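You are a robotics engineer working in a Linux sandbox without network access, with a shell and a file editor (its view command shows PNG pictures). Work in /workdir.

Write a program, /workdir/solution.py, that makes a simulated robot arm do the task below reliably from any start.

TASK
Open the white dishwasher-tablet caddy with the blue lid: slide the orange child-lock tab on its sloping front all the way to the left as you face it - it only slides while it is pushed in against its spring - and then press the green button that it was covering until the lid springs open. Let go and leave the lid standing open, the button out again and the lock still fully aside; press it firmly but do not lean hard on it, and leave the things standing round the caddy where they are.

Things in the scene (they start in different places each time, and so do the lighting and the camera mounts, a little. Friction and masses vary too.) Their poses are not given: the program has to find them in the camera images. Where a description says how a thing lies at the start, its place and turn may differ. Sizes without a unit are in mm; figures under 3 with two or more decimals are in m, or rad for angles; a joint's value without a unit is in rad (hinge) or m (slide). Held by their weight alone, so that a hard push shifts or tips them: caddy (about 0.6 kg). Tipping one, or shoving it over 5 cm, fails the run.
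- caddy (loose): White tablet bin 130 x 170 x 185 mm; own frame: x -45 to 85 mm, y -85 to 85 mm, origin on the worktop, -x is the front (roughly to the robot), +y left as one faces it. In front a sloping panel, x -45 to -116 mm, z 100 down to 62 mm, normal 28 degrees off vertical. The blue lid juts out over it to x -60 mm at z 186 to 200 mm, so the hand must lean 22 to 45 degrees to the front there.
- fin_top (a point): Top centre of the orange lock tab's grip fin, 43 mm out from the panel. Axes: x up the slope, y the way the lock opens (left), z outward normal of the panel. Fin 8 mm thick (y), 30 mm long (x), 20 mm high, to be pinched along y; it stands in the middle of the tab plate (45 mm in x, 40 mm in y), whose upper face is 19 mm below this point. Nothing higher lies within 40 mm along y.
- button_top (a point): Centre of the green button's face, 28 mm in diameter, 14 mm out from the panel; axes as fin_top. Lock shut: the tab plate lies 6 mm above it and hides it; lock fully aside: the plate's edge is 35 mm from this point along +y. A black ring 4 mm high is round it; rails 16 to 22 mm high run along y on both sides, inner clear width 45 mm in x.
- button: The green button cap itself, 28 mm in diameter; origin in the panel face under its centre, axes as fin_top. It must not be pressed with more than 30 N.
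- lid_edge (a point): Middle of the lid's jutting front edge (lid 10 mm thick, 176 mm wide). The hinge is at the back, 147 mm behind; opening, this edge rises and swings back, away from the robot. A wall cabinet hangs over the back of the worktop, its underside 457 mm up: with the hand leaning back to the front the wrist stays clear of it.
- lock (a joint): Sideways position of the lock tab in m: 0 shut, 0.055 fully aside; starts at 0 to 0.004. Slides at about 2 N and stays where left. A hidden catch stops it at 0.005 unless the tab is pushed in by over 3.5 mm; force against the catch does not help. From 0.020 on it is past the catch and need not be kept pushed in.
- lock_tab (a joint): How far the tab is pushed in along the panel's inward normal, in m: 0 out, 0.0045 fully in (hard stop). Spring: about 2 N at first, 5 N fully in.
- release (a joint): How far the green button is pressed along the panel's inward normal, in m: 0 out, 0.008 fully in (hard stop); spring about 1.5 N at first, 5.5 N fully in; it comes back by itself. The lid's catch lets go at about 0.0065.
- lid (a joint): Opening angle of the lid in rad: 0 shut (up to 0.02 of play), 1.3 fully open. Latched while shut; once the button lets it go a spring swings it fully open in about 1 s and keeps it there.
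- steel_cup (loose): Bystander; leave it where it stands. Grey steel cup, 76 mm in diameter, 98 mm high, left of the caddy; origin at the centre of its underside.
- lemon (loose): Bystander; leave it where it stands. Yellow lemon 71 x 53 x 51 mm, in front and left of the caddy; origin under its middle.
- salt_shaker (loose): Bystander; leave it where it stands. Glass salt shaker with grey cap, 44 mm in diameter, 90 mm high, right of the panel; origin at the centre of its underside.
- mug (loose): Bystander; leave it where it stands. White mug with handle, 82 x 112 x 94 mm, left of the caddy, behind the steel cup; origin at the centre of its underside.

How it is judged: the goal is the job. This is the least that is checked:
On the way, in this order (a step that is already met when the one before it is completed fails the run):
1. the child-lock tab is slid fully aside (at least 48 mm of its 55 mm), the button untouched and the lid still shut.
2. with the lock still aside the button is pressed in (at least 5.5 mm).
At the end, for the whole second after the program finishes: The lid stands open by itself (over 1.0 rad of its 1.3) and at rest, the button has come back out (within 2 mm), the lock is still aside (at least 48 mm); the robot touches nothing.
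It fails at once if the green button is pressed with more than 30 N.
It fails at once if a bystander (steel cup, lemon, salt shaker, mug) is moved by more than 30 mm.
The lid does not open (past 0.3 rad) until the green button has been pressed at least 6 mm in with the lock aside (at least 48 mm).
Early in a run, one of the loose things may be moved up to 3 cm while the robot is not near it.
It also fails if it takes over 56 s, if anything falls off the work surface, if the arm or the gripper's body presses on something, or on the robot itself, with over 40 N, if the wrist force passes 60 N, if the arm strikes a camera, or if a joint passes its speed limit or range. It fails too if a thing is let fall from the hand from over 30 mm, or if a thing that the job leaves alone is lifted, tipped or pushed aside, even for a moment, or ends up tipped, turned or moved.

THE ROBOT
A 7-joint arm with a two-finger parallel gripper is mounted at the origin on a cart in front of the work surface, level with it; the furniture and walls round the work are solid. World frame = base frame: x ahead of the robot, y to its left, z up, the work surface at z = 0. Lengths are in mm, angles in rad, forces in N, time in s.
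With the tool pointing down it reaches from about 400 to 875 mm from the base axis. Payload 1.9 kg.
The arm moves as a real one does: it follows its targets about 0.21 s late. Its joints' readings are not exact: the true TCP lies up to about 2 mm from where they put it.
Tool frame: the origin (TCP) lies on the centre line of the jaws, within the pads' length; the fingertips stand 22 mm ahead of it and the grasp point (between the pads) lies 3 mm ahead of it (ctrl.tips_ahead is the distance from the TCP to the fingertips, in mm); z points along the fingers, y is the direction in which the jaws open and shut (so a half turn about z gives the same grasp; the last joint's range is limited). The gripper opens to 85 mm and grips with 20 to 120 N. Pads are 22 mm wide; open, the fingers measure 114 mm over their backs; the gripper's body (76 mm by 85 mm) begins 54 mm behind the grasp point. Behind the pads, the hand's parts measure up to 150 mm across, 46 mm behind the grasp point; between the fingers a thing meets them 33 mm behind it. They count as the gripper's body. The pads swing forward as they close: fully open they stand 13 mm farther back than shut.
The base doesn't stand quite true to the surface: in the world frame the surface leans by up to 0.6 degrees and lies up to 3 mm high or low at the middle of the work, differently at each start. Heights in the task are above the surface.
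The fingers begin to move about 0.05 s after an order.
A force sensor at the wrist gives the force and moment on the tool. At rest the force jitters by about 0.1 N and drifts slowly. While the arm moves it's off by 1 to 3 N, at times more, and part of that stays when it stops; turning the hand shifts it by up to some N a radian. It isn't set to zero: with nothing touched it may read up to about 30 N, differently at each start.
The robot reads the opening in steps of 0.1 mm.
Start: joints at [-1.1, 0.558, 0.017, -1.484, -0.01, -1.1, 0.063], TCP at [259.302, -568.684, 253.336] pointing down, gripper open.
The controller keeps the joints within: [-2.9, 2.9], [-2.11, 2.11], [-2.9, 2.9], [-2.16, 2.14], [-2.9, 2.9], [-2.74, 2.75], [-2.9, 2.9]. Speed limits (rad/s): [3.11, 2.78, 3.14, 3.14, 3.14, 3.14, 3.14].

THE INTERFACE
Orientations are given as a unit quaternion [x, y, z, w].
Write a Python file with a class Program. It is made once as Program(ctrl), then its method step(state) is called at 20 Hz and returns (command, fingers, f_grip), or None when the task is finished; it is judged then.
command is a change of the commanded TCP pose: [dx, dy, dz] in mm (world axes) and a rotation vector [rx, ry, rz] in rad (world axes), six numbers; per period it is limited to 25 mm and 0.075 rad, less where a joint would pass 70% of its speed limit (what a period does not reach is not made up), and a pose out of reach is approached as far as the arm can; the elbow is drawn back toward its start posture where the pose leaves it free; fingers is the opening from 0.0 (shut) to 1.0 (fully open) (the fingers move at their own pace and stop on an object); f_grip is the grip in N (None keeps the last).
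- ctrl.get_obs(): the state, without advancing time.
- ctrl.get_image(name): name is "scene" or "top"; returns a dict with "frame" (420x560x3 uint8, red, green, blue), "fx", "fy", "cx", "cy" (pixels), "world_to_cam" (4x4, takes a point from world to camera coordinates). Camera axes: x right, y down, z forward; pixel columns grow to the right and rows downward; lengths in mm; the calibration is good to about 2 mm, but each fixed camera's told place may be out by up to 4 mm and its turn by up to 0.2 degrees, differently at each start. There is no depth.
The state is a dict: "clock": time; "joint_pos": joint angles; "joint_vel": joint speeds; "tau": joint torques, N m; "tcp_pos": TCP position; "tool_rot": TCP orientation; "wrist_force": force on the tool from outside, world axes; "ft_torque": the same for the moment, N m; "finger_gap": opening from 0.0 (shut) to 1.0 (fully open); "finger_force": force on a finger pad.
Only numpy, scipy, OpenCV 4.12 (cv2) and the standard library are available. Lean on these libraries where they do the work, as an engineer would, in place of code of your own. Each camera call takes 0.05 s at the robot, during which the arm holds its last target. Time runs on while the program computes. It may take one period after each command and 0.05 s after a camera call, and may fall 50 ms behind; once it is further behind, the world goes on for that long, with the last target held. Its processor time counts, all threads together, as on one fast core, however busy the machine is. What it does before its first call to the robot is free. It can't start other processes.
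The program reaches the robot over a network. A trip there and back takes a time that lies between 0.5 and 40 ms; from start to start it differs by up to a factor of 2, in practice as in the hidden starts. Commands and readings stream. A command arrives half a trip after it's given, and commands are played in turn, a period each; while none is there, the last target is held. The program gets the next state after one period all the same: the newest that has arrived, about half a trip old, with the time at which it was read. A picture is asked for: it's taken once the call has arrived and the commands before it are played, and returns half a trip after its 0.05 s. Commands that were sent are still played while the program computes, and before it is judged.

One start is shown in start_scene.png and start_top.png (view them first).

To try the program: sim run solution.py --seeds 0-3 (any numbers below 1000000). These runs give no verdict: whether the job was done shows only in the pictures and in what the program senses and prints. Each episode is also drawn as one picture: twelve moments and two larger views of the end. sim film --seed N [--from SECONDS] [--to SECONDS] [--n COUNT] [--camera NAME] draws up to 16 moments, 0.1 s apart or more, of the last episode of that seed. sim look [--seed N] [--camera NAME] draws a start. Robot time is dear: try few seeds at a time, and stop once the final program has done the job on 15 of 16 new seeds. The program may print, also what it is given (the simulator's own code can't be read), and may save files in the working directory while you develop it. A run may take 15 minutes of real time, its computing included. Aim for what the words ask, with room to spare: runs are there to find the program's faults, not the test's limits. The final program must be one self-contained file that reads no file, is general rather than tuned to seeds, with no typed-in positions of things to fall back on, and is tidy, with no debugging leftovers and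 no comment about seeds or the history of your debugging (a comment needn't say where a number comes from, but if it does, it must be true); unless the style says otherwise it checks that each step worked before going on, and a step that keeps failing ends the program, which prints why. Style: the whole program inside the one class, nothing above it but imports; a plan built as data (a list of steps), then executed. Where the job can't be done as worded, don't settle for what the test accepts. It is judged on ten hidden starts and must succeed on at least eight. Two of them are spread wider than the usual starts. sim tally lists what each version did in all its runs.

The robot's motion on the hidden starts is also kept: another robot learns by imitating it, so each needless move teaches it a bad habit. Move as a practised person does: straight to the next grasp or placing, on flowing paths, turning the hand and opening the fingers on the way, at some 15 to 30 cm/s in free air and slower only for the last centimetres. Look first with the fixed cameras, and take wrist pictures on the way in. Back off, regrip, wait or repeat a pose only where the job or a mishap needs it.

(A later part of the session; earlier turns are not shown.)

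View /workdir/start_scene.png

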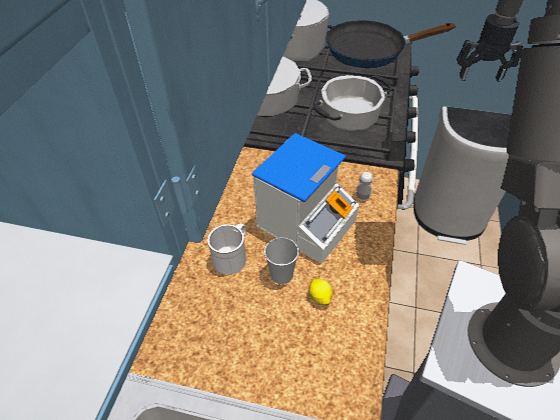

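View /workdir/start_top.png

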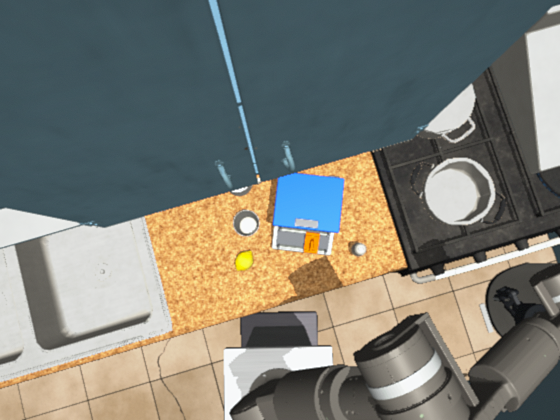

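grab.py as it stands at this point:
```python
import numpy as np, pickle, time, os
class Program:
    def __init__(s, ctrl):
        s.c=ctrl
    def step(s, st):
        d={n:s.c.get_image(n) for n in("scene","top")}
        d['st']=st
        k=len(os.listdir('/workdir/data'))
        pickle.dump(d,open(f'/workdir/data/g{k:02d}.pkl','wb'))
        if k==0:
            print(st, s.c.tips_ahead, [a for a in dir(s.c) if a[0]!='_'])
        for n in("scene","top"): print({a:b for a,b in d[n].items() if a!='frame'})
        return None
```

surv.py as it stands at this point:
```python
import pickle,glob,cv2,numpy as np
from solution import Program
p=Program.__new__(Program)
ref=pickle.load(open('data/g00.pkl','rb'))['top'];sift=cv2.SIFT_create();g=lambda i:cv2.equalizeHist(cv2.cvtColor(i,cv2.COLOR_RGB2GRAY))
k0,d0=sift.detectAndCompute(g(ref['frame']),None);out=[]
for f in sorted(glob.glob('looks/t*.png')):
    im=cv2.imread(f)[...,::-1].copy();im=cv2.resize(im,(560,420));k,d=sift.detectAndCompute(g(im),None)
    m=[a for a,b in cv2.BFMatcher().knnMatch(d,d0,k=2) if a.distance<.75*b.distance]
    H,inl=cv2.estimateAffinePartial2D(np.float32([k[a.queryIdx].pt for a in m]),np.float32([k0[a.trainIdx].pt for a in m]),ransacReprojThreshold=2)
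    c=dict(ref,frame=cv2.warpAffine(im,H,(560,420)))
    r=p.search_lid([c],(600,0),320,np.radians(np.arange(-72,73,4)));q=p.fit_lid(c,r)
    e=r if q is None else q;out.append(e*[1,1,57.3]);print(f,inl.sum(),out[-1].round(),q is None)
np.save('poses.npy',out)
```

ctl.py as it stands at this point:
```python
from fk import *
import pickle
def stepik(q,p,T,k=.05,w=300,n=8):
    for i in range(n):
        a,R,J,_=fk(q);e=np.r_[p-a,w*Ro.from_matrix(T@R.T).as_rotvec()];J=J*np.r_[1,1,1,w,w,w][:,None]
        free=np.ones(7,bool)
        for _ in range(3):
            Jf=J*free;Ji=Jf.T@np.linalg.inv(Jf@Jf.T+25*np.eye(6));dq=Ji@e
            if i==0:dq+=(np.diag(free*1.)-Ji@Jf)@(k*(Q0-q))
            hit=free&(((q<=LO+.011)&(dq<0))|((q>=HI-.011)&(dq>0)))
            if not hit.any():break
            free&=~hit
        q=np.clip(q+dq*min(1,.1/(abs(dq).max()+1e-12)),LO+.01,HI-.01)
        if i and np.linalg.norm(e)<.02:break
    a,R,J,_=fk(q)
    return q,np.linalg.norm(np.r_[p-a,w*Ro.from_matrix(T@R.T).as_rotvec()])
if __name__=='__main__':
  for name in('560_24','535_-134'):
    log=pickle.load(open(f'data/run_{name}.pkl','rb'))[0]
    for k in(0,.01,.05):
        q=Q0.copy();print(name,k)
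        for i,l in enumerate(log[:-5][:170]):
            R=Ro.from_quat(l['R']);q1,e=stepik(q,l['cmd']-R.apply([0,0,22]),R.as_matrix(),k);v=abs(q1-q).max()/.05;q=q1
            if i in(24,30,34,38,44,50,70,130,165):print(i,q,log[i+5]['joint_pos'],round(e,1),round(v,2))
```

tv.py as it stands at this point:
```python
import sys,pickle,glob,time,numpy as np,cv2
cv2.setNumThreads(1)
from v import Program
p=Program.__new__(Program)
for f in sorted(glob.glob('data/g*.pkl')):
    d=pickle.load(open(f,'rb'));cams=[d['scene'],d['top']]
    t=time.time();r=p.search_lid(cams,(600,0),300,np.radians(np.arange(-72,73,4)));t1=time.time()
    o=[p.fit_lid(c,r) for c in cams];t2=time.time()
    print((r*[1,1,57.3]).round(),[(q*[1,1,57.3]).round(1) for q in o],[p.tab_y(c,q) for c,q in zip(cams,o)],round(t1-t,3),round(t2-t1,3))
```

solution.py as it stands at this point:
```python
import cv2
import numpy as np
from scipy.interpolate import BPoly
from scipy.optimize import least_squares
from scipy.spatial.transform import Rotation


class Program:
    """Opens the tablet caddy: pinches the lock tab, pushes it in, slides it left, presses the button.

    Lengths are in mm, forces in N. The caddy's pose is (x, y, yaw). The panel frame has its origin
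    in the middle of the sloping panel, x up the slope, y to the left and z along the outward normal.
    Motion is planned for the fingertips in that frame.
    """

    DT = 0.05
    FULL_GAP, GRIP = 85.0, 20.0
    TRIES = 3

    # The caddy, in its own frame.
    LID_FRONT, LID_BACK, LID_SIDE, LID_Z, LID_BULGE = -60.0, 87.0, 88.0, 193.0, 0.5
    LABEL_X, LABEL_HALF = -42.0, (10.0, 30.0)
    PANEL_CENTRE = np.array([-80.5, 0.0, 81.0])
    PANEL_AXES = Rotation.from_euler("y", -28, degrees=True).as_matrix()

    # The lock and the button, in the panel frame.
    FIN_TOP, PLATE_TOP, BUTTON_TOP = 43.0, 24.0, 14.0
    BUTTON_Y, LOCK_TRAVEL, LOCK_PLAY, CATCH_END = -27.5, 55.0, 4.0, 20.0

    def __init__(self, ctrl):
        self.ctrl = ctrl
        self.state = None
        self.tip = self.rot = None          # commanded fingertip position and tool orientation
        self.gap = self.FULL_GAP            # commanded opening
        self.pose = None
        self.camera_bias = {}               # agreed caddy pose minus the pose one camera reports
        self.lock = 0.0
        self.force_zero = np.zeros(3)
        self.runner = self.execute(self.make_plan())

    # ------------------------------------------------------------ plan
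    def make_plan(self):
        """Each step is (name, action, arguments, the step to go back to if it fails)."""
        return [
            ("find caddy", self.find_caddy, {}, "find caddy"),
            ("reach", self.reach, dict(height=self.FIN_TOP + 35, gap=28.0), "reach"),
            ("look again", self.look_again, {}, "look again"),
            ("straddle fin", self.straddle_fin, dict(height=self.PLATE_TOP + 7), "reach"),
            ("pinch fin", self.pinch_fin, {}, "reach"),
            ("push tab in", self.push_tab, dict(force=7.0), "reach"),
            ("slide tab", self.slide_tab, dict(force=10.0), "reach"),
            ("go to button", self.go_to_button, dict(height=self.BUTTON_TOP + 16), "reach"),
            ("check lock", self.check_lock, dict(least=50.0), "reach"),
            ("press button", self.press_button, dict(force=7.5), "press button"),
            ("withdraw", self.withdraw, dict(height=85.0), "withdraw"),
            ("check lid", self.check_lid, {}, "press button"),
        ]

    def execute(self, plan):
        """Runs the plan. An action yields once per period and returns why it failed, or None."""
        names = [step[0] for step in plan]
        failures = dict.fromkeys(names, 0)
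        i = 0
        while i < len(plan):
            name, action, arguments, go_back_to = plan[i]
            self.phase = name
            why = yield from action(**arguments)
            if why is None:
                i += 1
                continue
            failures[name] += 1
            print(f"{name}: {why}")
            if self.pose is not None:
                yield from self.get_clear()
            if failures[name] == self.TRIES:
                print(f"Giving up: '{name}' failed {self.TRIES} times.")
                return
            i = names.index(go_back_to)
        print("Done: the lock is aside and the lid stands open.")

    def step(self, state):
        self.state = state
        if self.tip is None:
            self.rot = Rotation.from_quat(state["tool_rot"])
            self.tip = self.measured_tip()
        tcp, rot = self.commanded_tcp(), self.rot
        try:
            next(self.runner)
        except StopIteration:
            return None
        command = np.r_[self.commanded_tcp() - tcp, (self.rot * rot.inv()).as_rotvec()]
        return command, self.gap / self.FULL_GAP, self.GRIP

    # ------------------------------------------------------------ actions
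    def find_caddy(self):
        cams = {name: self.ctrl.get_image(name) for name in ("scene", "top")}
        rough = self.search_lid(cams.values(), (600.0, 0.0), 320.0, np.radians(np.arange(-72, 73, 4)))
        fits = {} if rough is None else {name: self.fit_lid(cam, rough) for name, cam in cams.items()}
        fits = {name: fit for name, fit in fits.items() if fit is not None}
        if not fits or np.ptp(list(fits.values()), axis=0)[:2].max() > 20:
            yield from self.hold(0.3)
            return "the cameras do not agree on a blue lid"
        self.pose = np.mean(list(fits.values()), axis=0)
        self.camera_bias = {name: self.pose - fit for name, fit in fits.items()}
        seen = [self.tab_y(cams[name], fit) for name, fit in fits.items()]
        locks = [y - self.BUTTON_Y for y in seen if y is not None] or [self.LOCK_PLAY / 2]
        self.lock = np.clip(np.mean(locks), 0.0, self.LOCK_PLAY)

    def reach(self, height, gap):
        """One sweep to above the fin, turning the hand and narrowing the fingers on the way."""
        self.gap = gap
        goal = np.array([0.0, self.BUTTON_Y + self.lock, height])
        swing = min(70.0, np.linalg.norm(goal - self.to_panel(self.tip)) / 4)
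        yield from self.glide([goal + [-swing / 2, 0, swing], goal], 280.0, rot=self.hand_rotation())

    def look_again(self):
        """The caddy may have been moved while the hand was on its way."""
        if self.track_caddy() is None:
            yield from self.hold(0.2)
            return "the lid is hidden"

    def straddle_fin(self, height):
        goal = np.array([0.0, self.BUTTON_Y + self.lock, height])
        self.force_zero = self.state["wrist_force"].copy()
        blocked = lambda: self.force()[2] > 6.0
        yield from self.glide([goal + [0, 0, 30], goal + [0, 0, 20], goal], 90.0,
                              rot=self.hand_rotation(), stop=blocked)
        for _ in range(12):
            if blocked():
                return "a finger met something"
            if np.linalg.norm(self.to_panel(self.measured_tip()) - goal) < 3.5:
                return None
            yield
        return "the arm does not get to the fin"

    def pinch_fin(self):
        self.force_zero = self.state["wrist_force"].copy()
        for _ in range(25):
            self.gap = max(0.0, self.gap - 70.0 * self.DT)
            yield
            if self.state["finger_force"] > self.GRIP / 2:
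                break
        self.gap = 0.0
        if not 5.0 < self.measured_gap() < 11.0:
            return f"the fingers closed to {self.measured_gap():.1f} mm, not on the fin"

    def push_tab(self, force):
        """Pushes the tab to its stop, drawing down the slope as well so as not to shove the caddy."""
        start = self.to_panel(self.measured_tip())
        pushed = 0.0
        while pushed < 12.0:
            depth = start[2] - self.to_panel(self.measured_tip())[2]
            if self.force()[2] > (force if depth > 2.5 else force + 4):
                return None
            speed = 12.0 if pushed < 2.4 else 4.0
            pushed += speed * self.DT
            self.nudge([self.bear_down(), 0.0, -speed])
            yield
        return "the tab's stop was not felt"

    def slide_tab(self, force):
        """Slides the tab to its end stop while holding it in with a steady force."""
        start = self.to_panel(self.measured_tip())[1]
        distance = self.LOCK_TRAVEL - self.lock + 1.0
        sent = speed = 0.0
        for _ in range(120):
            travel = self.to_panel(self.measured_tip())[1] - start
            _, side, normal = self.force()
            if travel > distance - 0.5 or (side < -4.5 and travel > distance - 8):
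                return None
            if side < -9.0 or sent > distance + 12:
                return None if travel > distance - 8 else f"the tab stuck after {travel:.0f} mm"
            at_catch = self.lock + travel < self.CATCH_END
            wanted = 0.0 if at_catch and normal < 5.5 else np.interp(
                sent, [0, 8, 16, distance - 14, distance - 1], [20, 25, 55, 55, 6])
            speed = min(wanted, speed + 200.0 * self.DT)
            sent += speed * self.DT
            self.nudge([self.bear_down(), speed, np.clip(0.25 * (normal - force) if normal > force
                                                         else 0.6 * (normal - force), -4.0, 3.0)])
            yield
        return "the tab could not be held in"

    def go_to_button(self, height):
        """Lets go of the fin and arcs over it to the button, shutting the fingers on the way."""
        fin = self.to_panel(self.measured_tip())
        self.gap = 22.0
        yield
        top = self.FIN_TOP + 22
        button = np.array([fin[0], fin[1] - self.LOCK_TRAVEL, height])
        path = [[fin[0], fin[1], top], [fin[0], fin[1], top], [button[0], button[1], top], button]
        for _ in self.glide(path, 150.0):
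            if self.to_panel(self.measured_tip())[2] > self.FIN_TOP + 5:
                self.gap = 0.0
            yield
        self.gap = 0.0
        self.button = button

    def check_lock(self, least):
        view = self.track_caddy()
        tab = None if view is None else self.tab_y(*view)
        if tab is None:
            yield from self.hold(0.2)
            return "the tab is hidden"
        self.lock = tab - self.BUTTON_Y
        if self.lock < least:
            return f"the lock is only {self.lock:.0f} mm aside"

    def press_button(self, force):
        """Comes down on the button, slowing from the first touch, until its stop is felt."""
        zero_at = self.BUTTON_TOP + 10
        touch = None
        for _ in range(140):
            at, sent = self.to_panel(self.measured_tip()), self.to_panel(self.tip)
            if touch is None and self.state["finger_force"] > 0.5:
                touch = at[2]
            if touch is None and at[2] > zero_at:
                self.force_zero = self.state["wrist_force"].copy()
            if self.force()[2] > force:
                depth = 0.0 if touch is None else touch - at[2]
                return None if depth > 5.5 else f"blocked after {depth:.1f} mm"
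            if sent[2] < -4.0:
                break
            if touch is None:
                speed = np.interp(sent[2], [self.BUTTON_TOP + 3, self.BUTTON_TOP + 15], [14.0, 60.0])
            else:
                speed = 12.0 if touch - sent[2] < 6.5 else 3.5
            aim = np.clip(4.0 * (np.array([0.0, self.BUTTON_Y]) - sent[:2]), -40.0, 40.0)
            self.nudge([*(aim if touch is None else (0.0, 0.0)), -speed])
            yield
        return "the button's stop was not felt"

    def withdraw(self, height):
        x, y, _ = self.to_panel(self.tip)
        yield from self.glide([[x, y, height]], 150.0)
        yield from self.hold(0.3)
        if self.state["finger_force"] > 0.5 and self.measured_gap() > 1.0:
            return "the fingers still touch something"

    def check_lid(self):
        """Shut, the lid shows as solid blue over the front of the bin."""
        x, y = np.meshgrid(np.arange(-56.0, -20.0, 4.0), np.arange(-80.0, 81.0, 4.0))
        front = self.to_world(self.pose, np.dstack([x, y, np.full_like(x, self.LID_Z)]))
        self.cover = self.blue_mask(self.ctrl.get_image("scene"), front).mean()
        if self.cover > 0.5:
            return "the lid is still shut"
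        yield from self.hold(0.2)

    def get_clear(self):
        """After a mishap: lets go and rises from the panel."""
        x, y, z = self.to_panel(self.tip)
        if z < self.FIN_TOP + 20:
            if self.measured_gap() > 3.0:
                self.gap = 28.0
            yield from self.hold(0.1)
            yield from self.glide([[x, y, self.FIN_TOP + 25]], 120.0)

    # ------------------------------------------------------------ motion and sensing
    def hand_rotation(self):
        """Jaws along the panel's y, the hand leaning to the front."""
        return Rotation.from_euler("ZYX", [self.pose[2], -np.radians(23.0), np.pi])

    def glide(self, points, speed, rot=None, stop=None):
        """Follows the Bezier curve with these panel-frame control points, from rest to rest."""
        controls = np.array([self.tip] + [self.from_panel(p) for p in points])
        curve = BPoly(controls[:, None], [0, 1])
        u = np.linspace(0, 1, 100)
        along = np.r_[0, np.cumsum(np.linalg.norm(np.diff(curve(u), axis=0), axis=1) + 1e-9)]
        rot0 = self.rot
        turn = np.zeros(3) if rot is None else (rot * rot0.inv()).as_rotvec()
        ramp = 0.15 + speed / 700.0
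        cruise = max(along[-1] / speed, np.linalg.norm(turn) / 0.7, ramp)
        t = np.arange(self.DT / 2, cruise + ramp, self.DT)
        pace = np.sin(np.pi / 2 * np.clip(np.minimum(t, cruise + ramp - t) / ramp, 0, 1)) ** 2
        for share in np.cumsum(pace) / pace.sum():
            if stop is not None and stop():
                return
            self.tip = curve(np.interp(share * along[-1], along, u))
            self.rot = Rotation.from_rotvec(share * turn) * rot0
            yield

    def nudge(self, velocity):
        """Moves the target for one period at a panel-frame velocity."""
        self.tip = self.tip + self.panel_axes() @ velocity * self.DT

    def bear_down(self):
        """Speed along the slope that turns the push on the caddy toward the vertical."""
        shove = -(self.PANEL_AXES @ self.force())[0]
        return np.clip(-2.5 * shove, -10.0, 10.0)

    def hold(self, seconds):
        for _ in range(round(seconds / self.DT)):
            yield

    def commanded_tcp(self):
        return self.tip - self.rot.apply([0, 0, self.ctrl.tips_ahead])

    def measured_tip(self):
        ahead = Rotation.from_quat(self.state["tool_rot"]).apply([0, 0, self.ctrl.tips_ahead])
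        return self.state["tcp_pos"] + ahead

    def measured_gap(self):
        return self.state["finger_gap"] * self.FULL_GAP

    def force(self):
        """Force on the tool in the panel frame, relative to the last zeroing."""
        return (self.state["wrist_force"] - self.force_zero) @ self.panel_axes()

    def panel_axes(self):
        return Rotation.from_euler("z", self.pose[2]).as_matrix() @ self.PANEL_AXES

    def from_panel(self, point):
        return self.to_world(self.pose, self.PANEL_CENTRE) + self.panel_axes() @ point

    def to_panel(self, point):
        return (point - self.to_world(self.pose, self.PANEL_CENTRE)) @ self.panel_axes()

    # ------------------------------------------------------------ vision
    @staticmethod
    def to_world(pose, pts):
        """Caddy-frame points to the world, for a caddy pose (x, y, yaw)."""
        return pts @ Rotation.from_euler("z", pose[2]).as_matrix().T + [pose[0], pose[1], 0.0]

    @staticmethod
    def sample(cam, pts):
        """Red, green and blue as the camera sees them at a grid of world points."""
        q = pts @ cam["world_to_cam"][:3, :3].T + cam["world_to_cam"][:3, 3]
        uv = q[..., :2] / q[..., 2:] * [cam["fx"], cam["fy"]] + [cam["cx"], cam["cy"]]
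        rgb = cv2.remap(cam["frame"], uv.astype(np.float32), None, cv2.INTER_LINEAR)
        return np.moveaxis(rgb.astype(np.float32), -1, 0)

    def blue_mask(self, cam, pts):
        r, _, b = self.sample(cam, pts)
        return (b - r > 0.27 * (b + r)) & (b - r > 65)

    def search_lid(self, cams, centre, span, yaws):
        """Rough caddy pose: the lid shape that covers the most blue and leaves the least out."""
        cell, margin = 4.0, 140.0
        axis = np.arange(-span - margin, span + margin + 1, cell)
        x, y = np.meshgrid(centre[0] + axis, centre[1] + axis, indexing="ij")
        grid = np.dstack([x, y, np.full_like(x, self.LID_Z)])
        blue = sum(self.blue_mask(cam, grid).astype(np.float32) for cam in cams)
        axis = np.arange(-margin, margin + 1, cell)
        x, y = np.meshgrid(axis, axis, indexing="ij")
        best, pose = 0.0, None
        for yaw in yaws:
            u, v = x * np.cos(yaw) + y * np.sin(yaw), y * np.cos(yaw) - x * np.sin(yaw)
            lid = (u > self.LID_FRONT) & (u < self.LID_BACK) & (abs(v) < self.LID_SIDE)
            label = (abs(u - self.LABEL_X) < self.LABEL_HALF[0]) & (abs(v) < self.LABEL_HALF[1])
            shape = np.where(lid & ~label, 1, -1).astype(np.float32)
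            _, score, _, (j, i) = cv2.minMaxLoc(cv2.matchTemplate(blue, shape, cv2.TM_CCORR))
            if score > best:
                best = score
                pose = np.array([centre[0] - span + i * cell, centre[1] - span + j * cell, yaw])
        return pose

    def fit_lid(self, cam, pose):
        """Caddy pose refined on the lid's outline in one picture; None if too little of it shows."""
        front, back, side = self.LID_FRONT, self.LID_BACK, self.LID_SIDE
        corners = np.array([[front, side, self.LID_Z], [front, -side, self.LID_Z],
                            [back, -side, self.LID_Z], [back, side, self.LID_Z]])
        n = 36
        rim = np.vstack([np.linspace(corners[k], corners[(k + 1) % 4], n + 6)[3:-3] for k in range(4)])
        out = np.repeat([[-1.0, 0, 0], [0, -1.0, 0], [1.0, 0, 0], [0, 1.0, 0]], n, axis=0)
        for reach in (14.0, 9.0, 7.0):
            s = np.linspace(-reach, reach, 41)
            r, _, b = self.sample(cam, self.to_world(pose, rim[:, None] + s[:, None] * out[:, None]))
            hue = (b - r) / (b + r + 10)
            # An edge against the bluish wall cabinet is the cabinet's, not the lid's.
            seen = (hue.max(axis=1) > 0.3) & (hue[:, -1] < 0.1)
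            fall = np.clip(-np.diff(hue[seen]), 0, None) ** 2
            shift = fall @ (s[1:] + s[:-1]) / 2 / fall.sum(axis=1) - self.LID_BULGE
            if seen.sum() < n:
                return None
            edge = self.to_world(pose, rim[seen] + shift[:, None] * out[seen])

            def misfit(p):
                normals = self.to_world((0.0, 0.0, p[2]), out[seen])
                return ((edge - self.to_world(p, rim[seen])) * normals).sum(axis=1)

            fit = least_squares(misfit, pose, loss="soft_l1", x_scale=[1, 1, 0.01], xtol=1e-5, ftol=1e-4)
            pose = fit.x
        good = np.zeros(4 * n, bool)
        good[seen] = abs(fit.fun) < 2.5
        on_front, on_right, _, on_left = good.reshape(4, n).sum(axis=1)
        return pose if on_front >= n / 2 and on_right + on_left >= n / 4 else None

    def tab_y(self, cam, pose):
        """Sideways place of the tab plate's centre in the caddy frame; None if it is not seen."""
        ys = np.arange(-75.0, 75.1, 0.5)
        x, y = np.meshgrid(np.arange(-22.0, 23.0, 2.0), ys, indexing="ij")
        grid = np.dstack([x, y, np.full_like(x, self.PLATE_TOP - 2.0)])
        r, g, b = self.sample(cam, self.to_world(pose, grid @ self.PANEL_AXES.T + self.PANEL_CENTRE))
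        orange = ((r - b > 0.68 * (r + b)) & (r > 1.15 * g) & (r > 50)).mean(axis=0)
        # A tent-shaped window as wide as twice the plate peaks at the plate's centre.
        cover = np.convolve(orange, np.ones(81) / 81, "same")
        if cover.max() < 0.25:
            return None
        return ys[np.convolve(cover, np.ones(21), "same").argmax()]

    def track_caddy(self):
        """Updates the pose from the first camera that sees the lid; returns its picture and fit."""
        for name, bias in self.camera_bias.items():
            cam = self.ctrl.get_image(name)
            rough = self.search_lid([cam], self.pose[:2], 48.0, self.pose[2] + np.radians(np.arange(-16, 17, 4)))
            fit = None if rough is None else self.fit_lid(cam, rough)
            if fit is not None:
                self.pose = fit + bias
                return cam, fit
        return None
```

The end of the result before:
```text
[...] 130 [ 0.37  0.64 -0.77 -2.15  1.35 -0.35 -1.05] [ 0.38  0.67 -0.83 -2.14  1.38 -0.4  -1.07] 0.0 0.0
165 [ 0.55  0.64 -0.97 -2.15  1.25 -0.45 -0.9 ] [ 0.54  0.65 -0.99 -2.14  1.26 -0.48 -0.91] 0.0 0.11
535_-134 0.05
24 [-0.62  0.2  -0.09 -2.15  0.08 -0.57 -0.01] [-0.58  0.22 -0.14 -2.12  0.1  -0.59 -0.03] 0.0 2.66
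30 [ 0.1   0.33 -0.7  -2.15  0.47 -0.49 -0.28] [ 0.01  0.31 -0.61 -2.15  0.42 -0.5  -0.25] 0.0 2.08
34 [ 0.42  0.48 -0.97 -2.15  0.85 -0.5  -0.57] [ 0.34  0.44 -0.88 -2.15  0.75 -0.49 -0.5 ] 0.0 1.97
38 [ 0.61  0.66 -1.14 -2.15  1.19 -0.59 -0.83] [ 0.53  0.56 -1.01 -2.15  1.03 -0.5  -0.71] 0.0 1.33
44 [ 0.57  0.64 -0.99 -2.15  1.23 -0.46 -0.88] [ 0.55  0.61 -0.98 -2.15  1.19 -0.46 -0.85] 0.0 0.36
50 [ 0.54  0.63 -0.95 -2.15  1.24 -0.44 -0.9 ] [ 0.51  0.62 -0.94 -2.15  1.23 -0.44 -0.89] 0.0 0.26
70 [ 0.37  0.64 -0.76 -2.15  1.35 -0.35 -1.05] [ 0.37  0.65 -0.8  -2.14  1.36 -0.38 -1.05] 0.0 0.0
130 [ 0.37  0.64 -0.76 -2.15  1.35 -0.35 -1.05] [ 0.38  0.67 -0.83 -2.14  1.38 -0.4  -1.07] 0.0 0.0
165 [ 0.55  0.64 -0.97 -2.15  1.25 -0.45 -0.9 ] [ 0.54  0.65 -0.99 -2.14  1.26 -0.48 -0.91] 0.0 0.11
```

```bash
cd /workdir; python3 -c "
import cv2,glob,numpy as np
t=[cv2.imread(f) for f in sorted(glob.glob('looks/t*.png'))];print(t[0].shape)
t=[cv2.resize(cv2.resize(i,(560,420))[130:330,190:390],(225,225)) for i in t]
cv2.imwrite('c0.png',np.vstack([np.hstack(t[8*k:8*k+8]) for k in range(5)]))"
```

View /workdir/c0.png

```text
(420, 560, 3)
```

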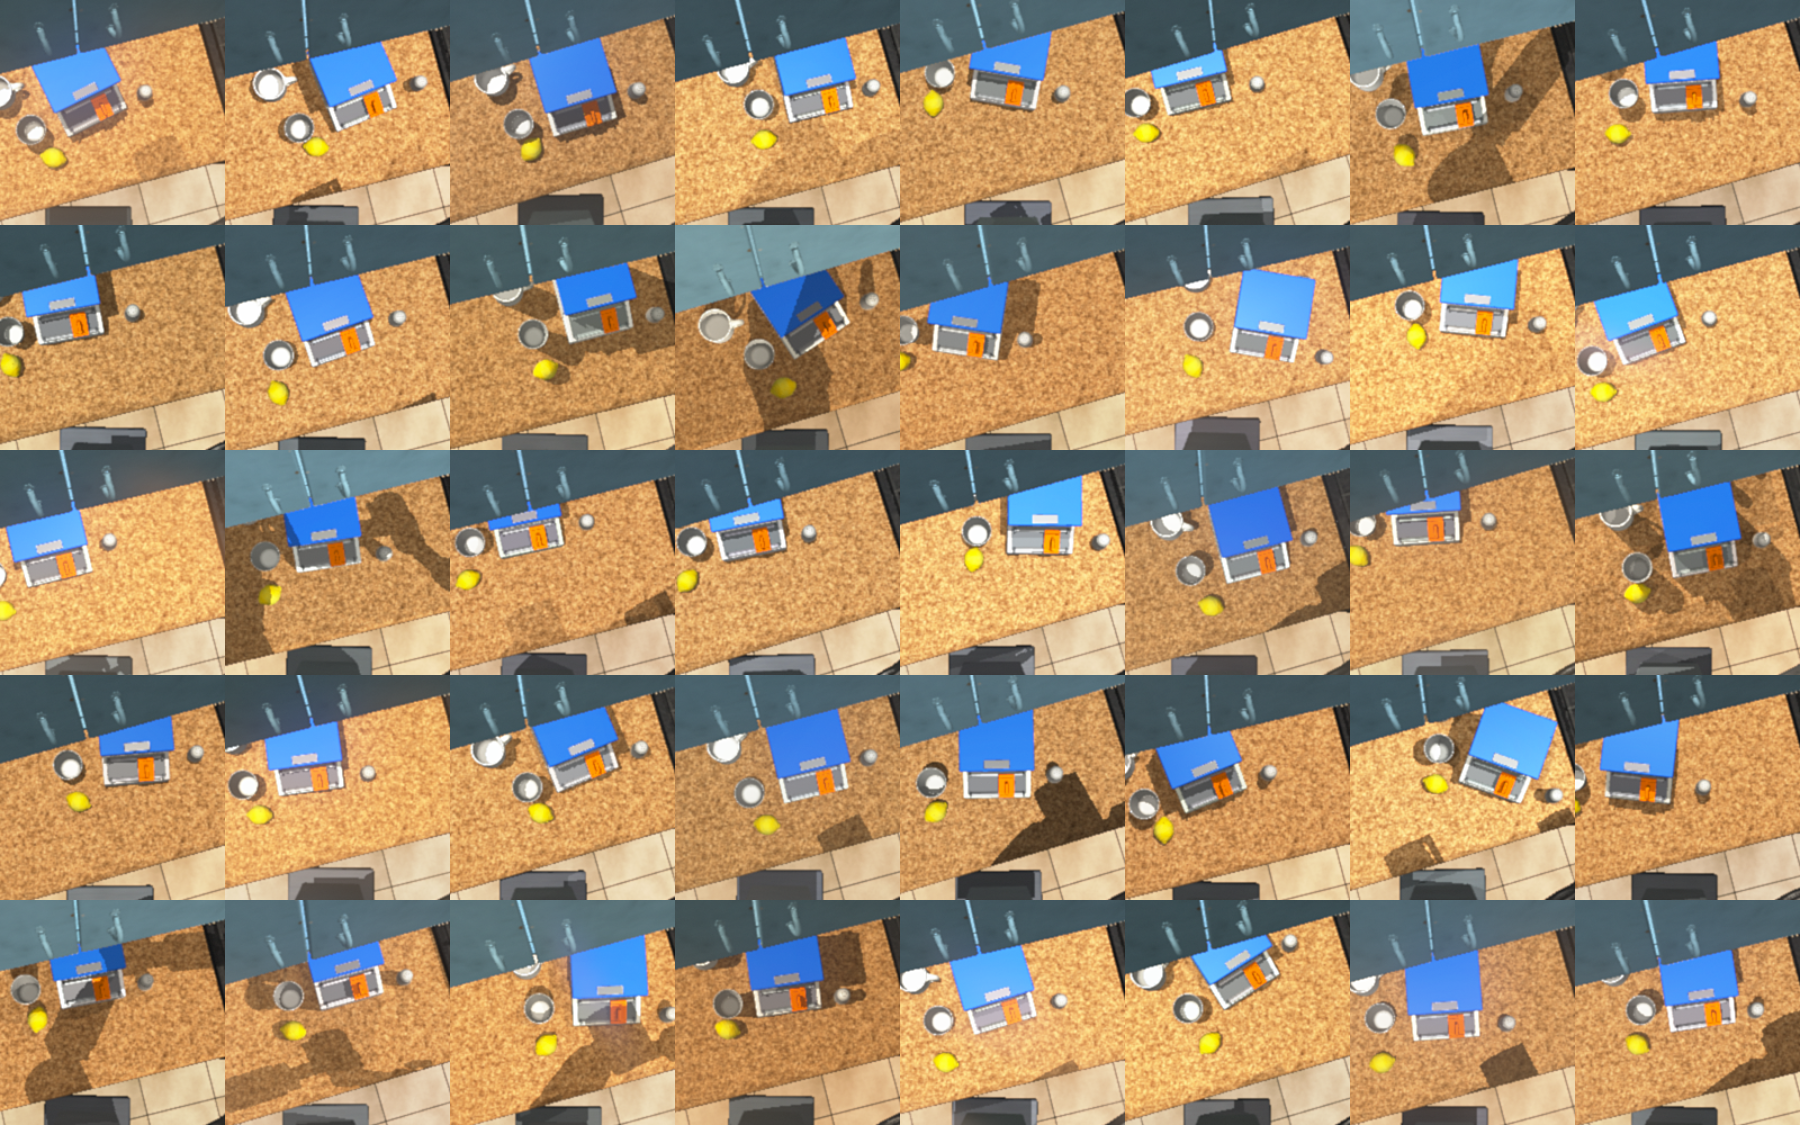

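```bash
cd /workdir; cat > grab.py <<'E'
import pickle
class Program:
    def __init__(s, ctrl): s.c=ctrl
    def step(s, st):
        d={n:s.c.get_image(n) for n in("scene","top")}
        k='%.2f'%d['scene']['world_to_cam'][0,3];print(k)
        pickle.dump(d,open(f'/workdir/data/gx{k}.pkl','wb'))
E
sim run grab.py --seeds 100,111,116,117,118,122,130,132,134,137 | grep -v -e peaks -e printed | paste - -
cat > sheet.py <<'E'
import pickle,glob,cv2,numpy as np
t=[]
for f in sorted(glob.glob('data/gx*.pkl')):
    d=pickle.load(open(f,'rb'))
    t.append(np.vstack([cv2.resize(d['scene']['frame'][90:310,190:410,::-1],(360,360),interpolation=cv2.INTER_CUBIC),cv2.resize(d['top']['frame'][160:290,200:390,::-1],(360,246),interpolation=cv2.INTER_CUBIC)]))
cv2.imwrite('c0.png',np.vstack([np.hstack(t[:5]),np.hstack(t[5:10])]))
E
python3 sheet.py
```

View /workdir/c0.png

```text
seed 100: ran (1.41 s)	    476.60
seed 111: ran (1.41 s)	    489.73
seed 116: ran (1.41 s)	    471.01
seed 117: ran (1.41 s)	    488.17
seed 118: ran (1.41 s)	    483.32
seed 122: ran (1.41 s)	    498.18
seed 130: ran (1.41 s)	    501.25
seed 132: ran (1.41 s)	    478.86
seed 134: ran (1.41 s)	    507.75
seed 137: ran (1.41 s)	    474.25
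10 run
```

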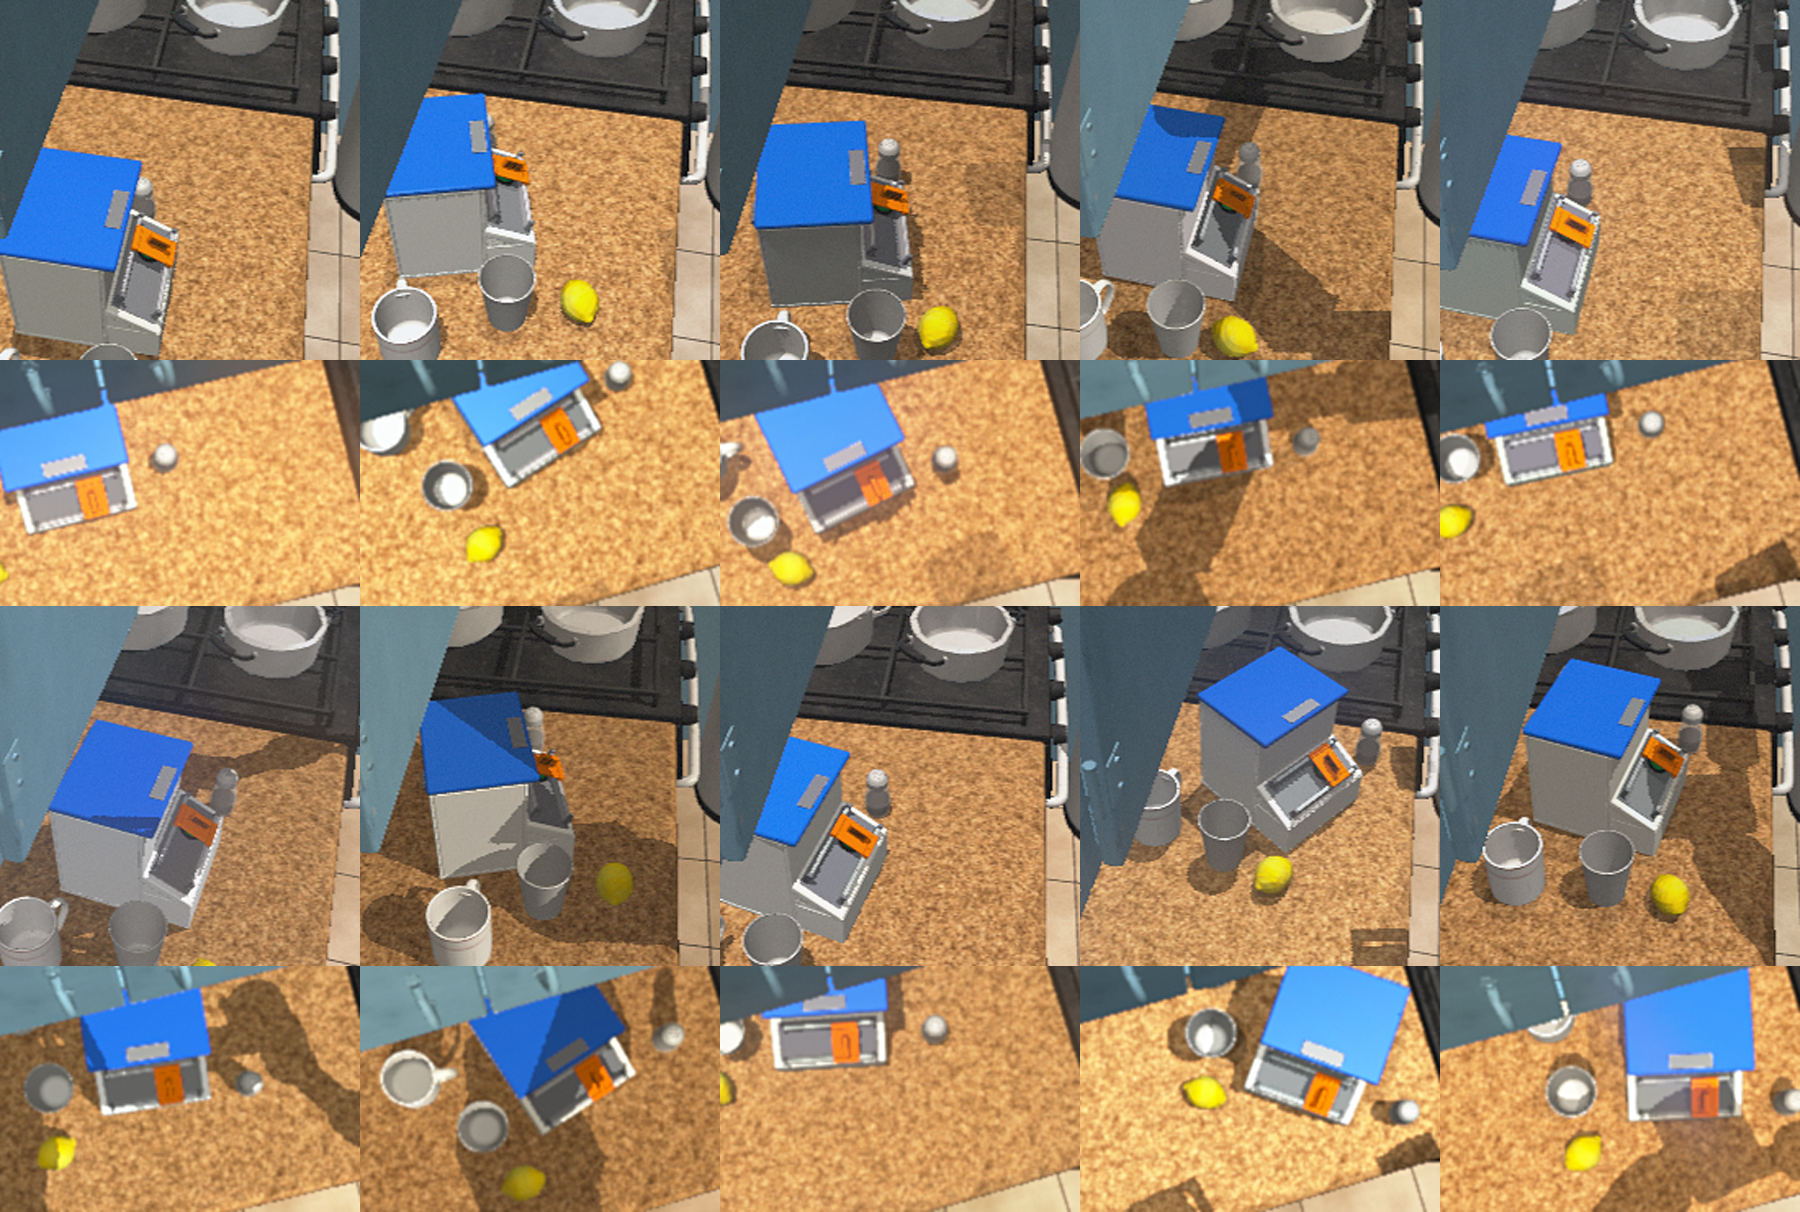

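```bash
cd /workdir; cat > ed.py <<'E'
import re
s=open('solution.py').read()
def sub(name,new):
    global s
    m=re.search(r'    def %s\(.*?(?=\n\n    (def |@|# ---)|\Z)'%name,s,re.S);assert m,name
    s=s[:m.start()]+new.strip('\n')+s[m.end():]
def rep(a,b):
    global s
    assert s.count(a)==1,(a,s.count(a));s=s.replace(a,b)
def save(): open('solution.py','w').write(s.rstrip('\n')+'\n')
E
cat > e1.py <<'E'
from ed import *
sub('blue_mask','''
    def lid_evidence(self, cam, pts):
        """+1 where the lid's blue shows, -1 where something else does, 0 where the view may be blocked."""
        r, g, b = self.sample(cam, pts)
        blue = (b - r > 0.25 * (b + r)) & (b - g > 0.125 * (b + g)) & (2 * b - r - g > 90)
        open_view = (r > 0.9 * b) & (r > 80)        # the cabinet is bluish and the arm is dark
        return blue.astype(np.float32) - open_view
''')
sub('search_lid','''
    def search_lid(self, cams, centre, span, yaws):
        """Rough caddy pose: where the shape of the lid and its label best fits the pictures."""
        cell, margin = 4.0, 128.0
        axis = np.arange(-span - margin, span + margin + 1, cell)
        x, y = np.meshgrid(centre[0] + axis, centre[1] + axis, indexing="ij")
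        grid = np.dstack([x, y, np.full_like(x, self.LID_Z)])
        evidence = sum(self.lid_evidence(cam, grid) for cam in cams)
        axis = np.arange(-margin, margin + 1, cell)
        x, y = np.meshgrid(axis, axis, indexing="ij")
        best, pose = 0.0, None
        for yaw in yaws:
            u, v = x * np.cos(yaw) + y * np.sin(yaw), y * np.cos(yaw) - x * np.sin(yaw)
            lid = (u > self.LID_FRONT) & (u < self.LID_BACK) & (abs(v) < self.LID_SIDE)
            label = (abs(u - self.LABEL_X) < self.LABEL_HALF[0]) & (abs(v) < self.LABEL_HALF[1])
            shape = lid.astype(np.float32) - 2 * label.astype(np.float32)
            _, score, _, (j, i) = cv2.minMaxLoc(cv2.matchTemplate(evidence, shape, cv2.TM_CCORR))
            if score > best:
                best = score
                pose = np.array([centre[0] - span + i * cell, centre[1] - span + j * cell, yaw])
        return pose
''')
rep("on_right + on_left >= n / 4","on_right + on_left >= 4")
rep("n + 6)[3:-3]","n + 4)[2:-2]")
rep("seen = (hue.max(axis=1) > 0.3) & (hue[:, -1] < 0.1)","seen = (hue.max(axis=1) > 0.27) & (hue[:, -1] < 0.11)")
sub('tab_y','''
    def lock_travel(self, cam, pose):
        """How far the lock is aside, from the left edge of the orange plate; None if it is not seen."""
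        ys = np.arange(-50.0, 65.0, 0.5)
        x, y = np.meshgrid(np.arange(-20.0, 21.0, 2.0), ys, indexing="ij")
        grid = np.dstack([x, y, np.full_like(x, self.PLATE_UNDERSIDE)])
        r, g, b = self.sample(cam, self.to_world(pose, grid @ self.PANEL_AXES.T + self.PANEL_CENTRE))
        orange = (r - b) / (r + b + 10) * (r > 1.15 * g)
        # Glare pales the plate, so its colour is judged against the strongest orange in view.
        peak = np.percentile(orange, 96)
        if peak < 0.3:
            return None
        profile = np.clip((orange / peak - 0.45) / 0.3, 0, 1).mean(axis=0)
        fall = np.correlate(profile, np.repeat([1 / 16, 0, -1 / 16], [16, 1, 16]), "same")
        if fall.max() < 0.2:
            return None
        return ys[fall.argmax()] - self.PLATE_HALF - self.BUTTON_Y
''')
rep("    FIN_TOP, PLATE_TOP, BUTTON_TOP = 43.0, 24.0, 14.0\n","    FIN_TOP, PLATE_TOP, PLATE_UNDERSIDE, PLATE_HALF, BUTTON_TOP = 43.0, 24.0, 20.0, 20.0, 14.0\n")
save()
E
python3 e1.py; cat > tv.py <<'E'
import sys,pickle,glob,time,numpy as np,cv2
cv2.setNumThreads(1);np.set_printoptions(suppress=True)
from solution import Program
p=Program.__new__(Program);out=[]
for f in sorted(glob.glob('data/g*.pkl')):
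    d=pickle.load(open(f,'rb'));cams=[d['scene'],d['top']]
    t=time.time();r=p.search_lid(cams,(600,0),320,np.radians(np.arange(-72,73,4)));t1=time.time()
    o=[p.fit_lid(c,r) for c in cams];t2=time.time()
    o2=[p.fit_lid(c,p.search_lid([c],r[:2]+[25,-20],48,r[2]+np.radians(np.arange(-16,17,4)))) for c in cams]
    print(f[5:12],(r*[1,1,57.3]).round(),None if o[1] is None else ((o[0]-o[1])*[1,1,57.3]).round(1),[None if q is None else float(p.lock_travel(c,q)) for c,q in zip(cams,o)],[None if a is None or b is None else float(abs(a-b).max().round(1)) for a,b in zip(o,o2)],round(t2-t,3));out.append(r*[1,1,57.3])
np.save('poses.npy',out)
for f in glob.glob('data/run*'):
  log,pics=pickle.load(open(f,'rb'))
  for n,ph,c in pics:
    if ph=='check lid':continue
    r=p.search_lid([c],log[0]['pose'][:2],48,log[0]['pose'][2]+np.radians(np.arange(-16,17,4)));q=p.fit_lid(c,r);print(f,n,ph,q is not None and (q.round(2),p.lock_travel(c,q)))
E
python3 tv.py; python3 surv.py | awk '{printf "%s  ", $0} NR%3==0{print ""}'; python3 tv.py >/dev/null
```

```bash
cd /workdir; cat > reach.py <<'E'
from ctl import *
rng=np.random.default_rng(1);rows=[]
for k in range(160):
    pose=(rng.uniform(490,600),rng.uniform(-190,140),rng.uniform(-30,45));lean=23
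    keys=[target(pose,p,lean) for p in([0,-26,78],[0,-26,28],[0,28,28],[0,28,60],[0,-27,6],[0,-27,70])]
    q=Q0.copy();p0,R0,_,_=fk(q);E=[];V=[];D=[];Rad=[]
    for j,(p,T) in enumerate(keys):
        n=40 if j==0 else 8;rv=Ro.from_matrix(T@R0.T).as_rotvec();qa=q.copy()
        for u in np.linspace(0,1,n+1)[1:]: q,e=stepik(q,p0+(p-p0)*u,Ro.from_rotvec(rv*u).as_matrix()@R0,.003,n=15);E.append(e)
        if j:V.append(abs(q-qa).max()/np.linalg.norm(p-p0)*100)
        W=p-300.4*T[:,2];D.append(np.linalg.norm(W-[0,0,301.4]));Rad.append(np.hypot(*W[:2]));p0,R0=p,T
    rows.append((min(D),min(Rad),*pose,max(E[38:]),max(V),*q[:3]))
for r in sorted(rows)[::3]:print(np.array(r))
E
python3 reach.py
```

```text
g00.pkl [596. -76.  28.] [ 2.7  2.1 -0.1] [1.0, -2.0] [0.0, 0.0] 0.058
g01.pkl [ 536. -136.  -24.] [-5.7  8.2  0.2] [2.5, 0.5] [0.0, 0.0] 0.053
g02.pkl [576.  96.  40.] [ 4.8 -1.9  0.6] [3.5, 3.5] [0.0, 0.0] 0.055
g03.pkl [ 644. -128.   -4.] [-7.5 -2.5  0.2] [0.0, -1.5] [0.0, 0.0] 0.053
g04.pkl [560.  24.   4.] [ 5.1 -1.6  0.4] [3.0, 2.0] [0.0, 0.0] 0.054
g05.pkl [576.  28.  24.] [ 6.1 -4.4  1.2] [-0.5, -1.5] [0.0, 0.0] 0.054
gx471.0 [564. 104.  16.] [ 2.2 -3.6  0.4] [3.5, 2.5] [0.0, 0.0] 0.056
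gx474.2 [620.  -8.  32.] [ 1.8 -1.5  0.6] [3.0, 1.5] [0.0, 0.0] 0.053
gx476.6 [568.  28.  28.] [2.7 2.1 0.7] [1.5, 1.0] [0.0, 0.0] 0.053
gx478.8 [616.  16.  12.] [-2.9 -2.6 -0.4] [3.0, 1.5] [0.0, 0.0] 0.053
gx483.3 [632.  56.  12.] [-3.1 -0.1  0.5] [4.0, 3.5] [0.0, 0.0] 0.104
gx488.1 [576.  16.   8.] [-1.8 -3.3  0.1] [3.5, 3.0] [0.0, 0.0] 0.097
gx489.7 [584. -48.  32.] [-0.5 -2.2  0.1] [2.0, 1.0] [0.0, 0.0] 0.102
gx498.1 [640.  48.   4.] [0.3 4.6 0.1] [2.5, 2.0] [0.0, 0.0] 0.095
gx501.2 [ 560. -164.  -20.] [-3.3 -6.  -0.1] [0.0, 0.0] [0.0, 0.0] 0.054
gx507.7 [ 584. -132.    4.] [-3.4  6.2 -0.3] [0.5, -0.5] [0.0, 0.0] 0.055
data/run_560_24.pkl scene find caddy (array([563.13,  23.78,   0.07]), np.float64(3.0))
data/run_560_24.pkl top find caddy (array([558.07,  25.37,   0.07]), np.float64(2.0))
data/run_560_24.pkl scene look again (array([563.11,  23.79,   0.07]), np.float64(3.0))
data/run_560_24.pkl scene check lock (array([563.5 ,  25.49,   0.08]), np.float64(55.0))
data/run_535_-134.pkl scene find caddy (array([ 532.58, -130.42,   -0.42]), np.float64(2.5))
data/run_535_-134.pkl top find caddy (array([ 538.31, -138.59,   -0.43]), np.float64(0.5))
data/run_535_-134.pkl scene look again (array([ 532.55, -130.4 ,   -0.42]), np.float64(2.5))
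data/run_535_-134.pkl scene look again (array([ 532.57, -130.39,   -0.42]), np.float64(2.5))
data/run_535_-134.pkl scene look again (array([ 532.57, -130.4 ,   -0.42]), np.float64(2.5))
looks/t100.png 114 [568.  27.  26.] False  looks/t101.png 197 [584. -85.  23.] False  looks/t102.png 152 [544. -46.  15.] False  
looks/t103.png 167 [ 605. -111.   14.] False  looks/t104.png 209 [615. -19. -10.] False  looks/t105.png 197 [602.  96.  12.] False  
looks/t106.png 33 [573. -20.  11.] False  looks/t107.png 221 [617. -13.   4.] False  looks/t108.png 168 [590. 104.  12.] False  
looks/t109.png 193 [568. -16.  20.] False  looks/t110.png 96 [ 623. -115.   16.] False  looks/t111.png 111 [582. -46.  32.] False  
looks/t112.png 184 [571.  86.  -9.] False  looks/t113.png 188 [ 533. -127.   -8.] False  looks/t114.png 225 [606. -71.  -5.] False  
looks/t115.png 170 [560.  94.  20.] False  looks/t116.png 171 [562. 101.  15.] False  looks/t117.png 33 [583.   3.  10.] False  
looks/t118.png 284 [635.  55.  13.] False  looks/t119.png 194 [629.  49.   9.] False  looks/t120.png 224 [ 612. -133.   -1.] False  
looks/t121.png 110 [571. -93.  14.] False  looks/t122.png 187 [646.  39.   2.] False  looks/t123.png 45 [563. -73.  11.] False  
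looks/t124.png 201 [635. -74.   4.] False  looks/t125.png 176 [569.  63.   9.] False  looks/t126.png 212 [599. -80.  21.] False  
looks/t127.png 213 [564. -76.  13.] False  looks/t128.png 113 [560.  -8.  -0.] False  looks/t129.png 103 [570.  50.  24.] False  
looks/t130.png 162 [ 558. -172.  -21.] False  looks/t131.png 169 [552.  87.  -5.] False  looks/t132.png 73 [613.  13.  12.] False  
looks/t133.png 111 [635. -51.  14.] False  looks/t134.png 110 [ 584. -130.    2.] False  looks/t135.png 140 [585. -29.   9.] False  
looks/t136.png 228 [554.   5.  18.] False  looks/t137.png 206 [626. -13.  32.] False  looks/t138.png 130 [546.   1.   4.] False  
looks/t139.png 148 [580. -56.  10.] False
```

```text
[288.89 258.32 494.36 -15.57   4.45  32.11   0.36   0.63   0.95  -1.37]
[ 297.7   268.13  490.64 -103.38    1.59   25.77    0.34    0.33    1.07   -1.43]
[302.39 269.14 504.54 -62.38  -4.56  21.75   0.33   0.59   0.99  -1.39]
[303.1  274.11 496.15 -62.76  12.04  20.54   0.31   0.33   1.08  -1.43]
[306.29 273.57 511.71 -32.53  -1.06  18.2    0.33   0.62   1.08  -1.46]
[ 306.64  270.06  495.06 -132.3   -15.62   19.13    0.36    0.49    1.     -1.39]
[306.82 270.26 498.27 127.75  10.5   19.77   0.34   1.04   1.09  -1.46]
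[309.55 281.23 513.81 -53.17   4.74  15.7    0.34   0.47   1.04  -1.4 ]
[314.39 286.55 520.48  -8.39  11.81  12.4    0.54   0.53   1.06  -1.41]
[318.31 290.84 512.43 -73.39  10.75   9.82   1.12   0.33   1.04  -1.38]
[321.97 287.65 527.6  -10.59 -15.28   8.13   0.39   0.92   1.03  -1.39]
[ 323.71  296.74  511.64 -109.65    7.05    5.64    1.38    0.26    1.03   -1.36]
[325.18 291.77 517.01  63.61 -14.12   8.63   0.43   1.15   1.06  -1.4 ]
[327.76 301.15 532.65  71.25  15.39   2.42   0.68   0.75   1.    -1.35]
[330.03 297.84 508.72  12.55 -27.11   5.12   0.43   1.14   1.15  -1.46]
[332.27 298.85 542.43  21.03  -1.2    0.01   0.42   0.8    0.82  -1.2 ]
[337.35 311.56 542.    74.    18.22   0.     0.59   0.62   0.65  -0.95]
[342.51 310.87 537.24  36.12 -18.27   0.     0.51   1.08   0.83  -1.16]
[344.47 319.26 544.89 -49.93  13.18   0.     0.73   0.22   0.58  -0.79]
[345.31 314.31 531.96 -23.75 -28.75   0.     0.46   0.99   0.74  -1.04]
[348.87 323.86 558.78  38.9    9.11   0.     0.46   0.5    0.51  -0.71]
[350.66 325.93 556.63  75.99  17.27   0.     0.51   0.48   0.5   -0.67]
[354.19 329.73 554.52  87.1   24.49   0.     0.61   0.4    0.49  -0.62]
[ 356.2   325.24  557.53 -107.43  -22.46    0.      0.57    0.5     0.54   -0.75]
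[357.89 328.98 568.77  -6.34   1.74   0.     0.52   0.39   0.47  -0.6 ]
[360.96 330.45 572.3  -43.88 -14.3    0.     0.57   0.55   0.52  -0.68]
[364.19 333.97 568.91 -98.82 -19.94   0.     0.56   0.44   0.51  -0.66]
[365.83 336.37 558.54 -25.51 -27.23   0.     0.44   0.86   0.62  -0.82]
[367.02 337.39 565.86 -24.88 -24.22   0.     0.47   0.8    0.59  -0.77]
[368.02 338.15 574.56 -16.54 -18.82   0.     0.5    0.72   0.55  -0.71]
[369.08 339.3  569.19  85.74  -8.86   0.     0.5    0.93   0.58  -0.77]
[373.22 350.09 568.56 128.19  27.21   0.     0.48   0.31   0.43  -0.36]
[374.61 351.58 559.56 -64.22  20.68   0.     0.67  -0.16   0.45  -0.35]
[376.05 353.1  581.05 -54.96  11.22   0.     0.51  -0.05   0.42  -0.33]
[377.32 354.46 568.04  48.66  30.39   0.     0.62   0.04   0.44  -0.31]
[382.25 359.7  594.17  24.12  13.87   0.     0.43   0.1    0.4   -0.27]
[383.34 363.07 519.39 -96.55  31.84   0.     0.89  -0.4    0.45  -0.25]
[383.97 355.44 595.95  58.61  -4.66   0.     0.5    0.62   0.48  -0.52]
[386.09 357.73 598.62 -56.02  -7.51   0.     0.51   0.23   0.43  -0.38]
[387.86 365.66 594.96  72.86  20.37   0.     0.43   0.12   0.4   -0.21]
[ 390.44  368.39  546.77 -151.76   16.76    0.      0.68   -0.47    0.43   -0.17]
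[392.38 364.67 591.95  15.36 -21.25   0.     0.39   0.8    0.58  -0.67]
[394.96 373.18 561.09 -98.01  23.35   0.     0.69  -0.41   0.42  -0.12]
[ 398.66  378.73  521.72 -157.75   25.57    0.      0.81   -0.62    0.43   -0.08]
[403.36 382.06 578.82  69.64  38.65   0.     0.68  -0.16   0.41  -0.04]
[406.47 385.34 587.71 108.93  37.79   0.     0.56  -0.08   0.4   -0.01]
[412.29 391.47 573.52   7.01  38.83   0.     0.75  -0.37   0.41   0.05]
[415.27 396.96 549.07 -41.16  41.8    0.     0.8   -0.53   0.42   0.09]
[ 421.67  405.52  511.05 -163.09   34.14    0.      0.83   -0.83    0.43    0.15]
[429.47 409.52 596.33 -38.83  32.81   0.     0.75  -0.54   0.41   0.21]
[ 441.1   428.53  492.63 -168.36   42.33    0.      0.56   -1.      0.44    0.33]
[ 448.87  430.74  572.05 -148.15   30.48    0.      0.49   -0.9     0.43    0.4 ]
[ 462.37  448.9   537.04 -149.57   42.44    0.      0.34   -1.05    0.45    0.54]
[ 475.18  458.64  581.64 -172.95   32.07    0.      0.24   -1.1     0.46    0.64]
```

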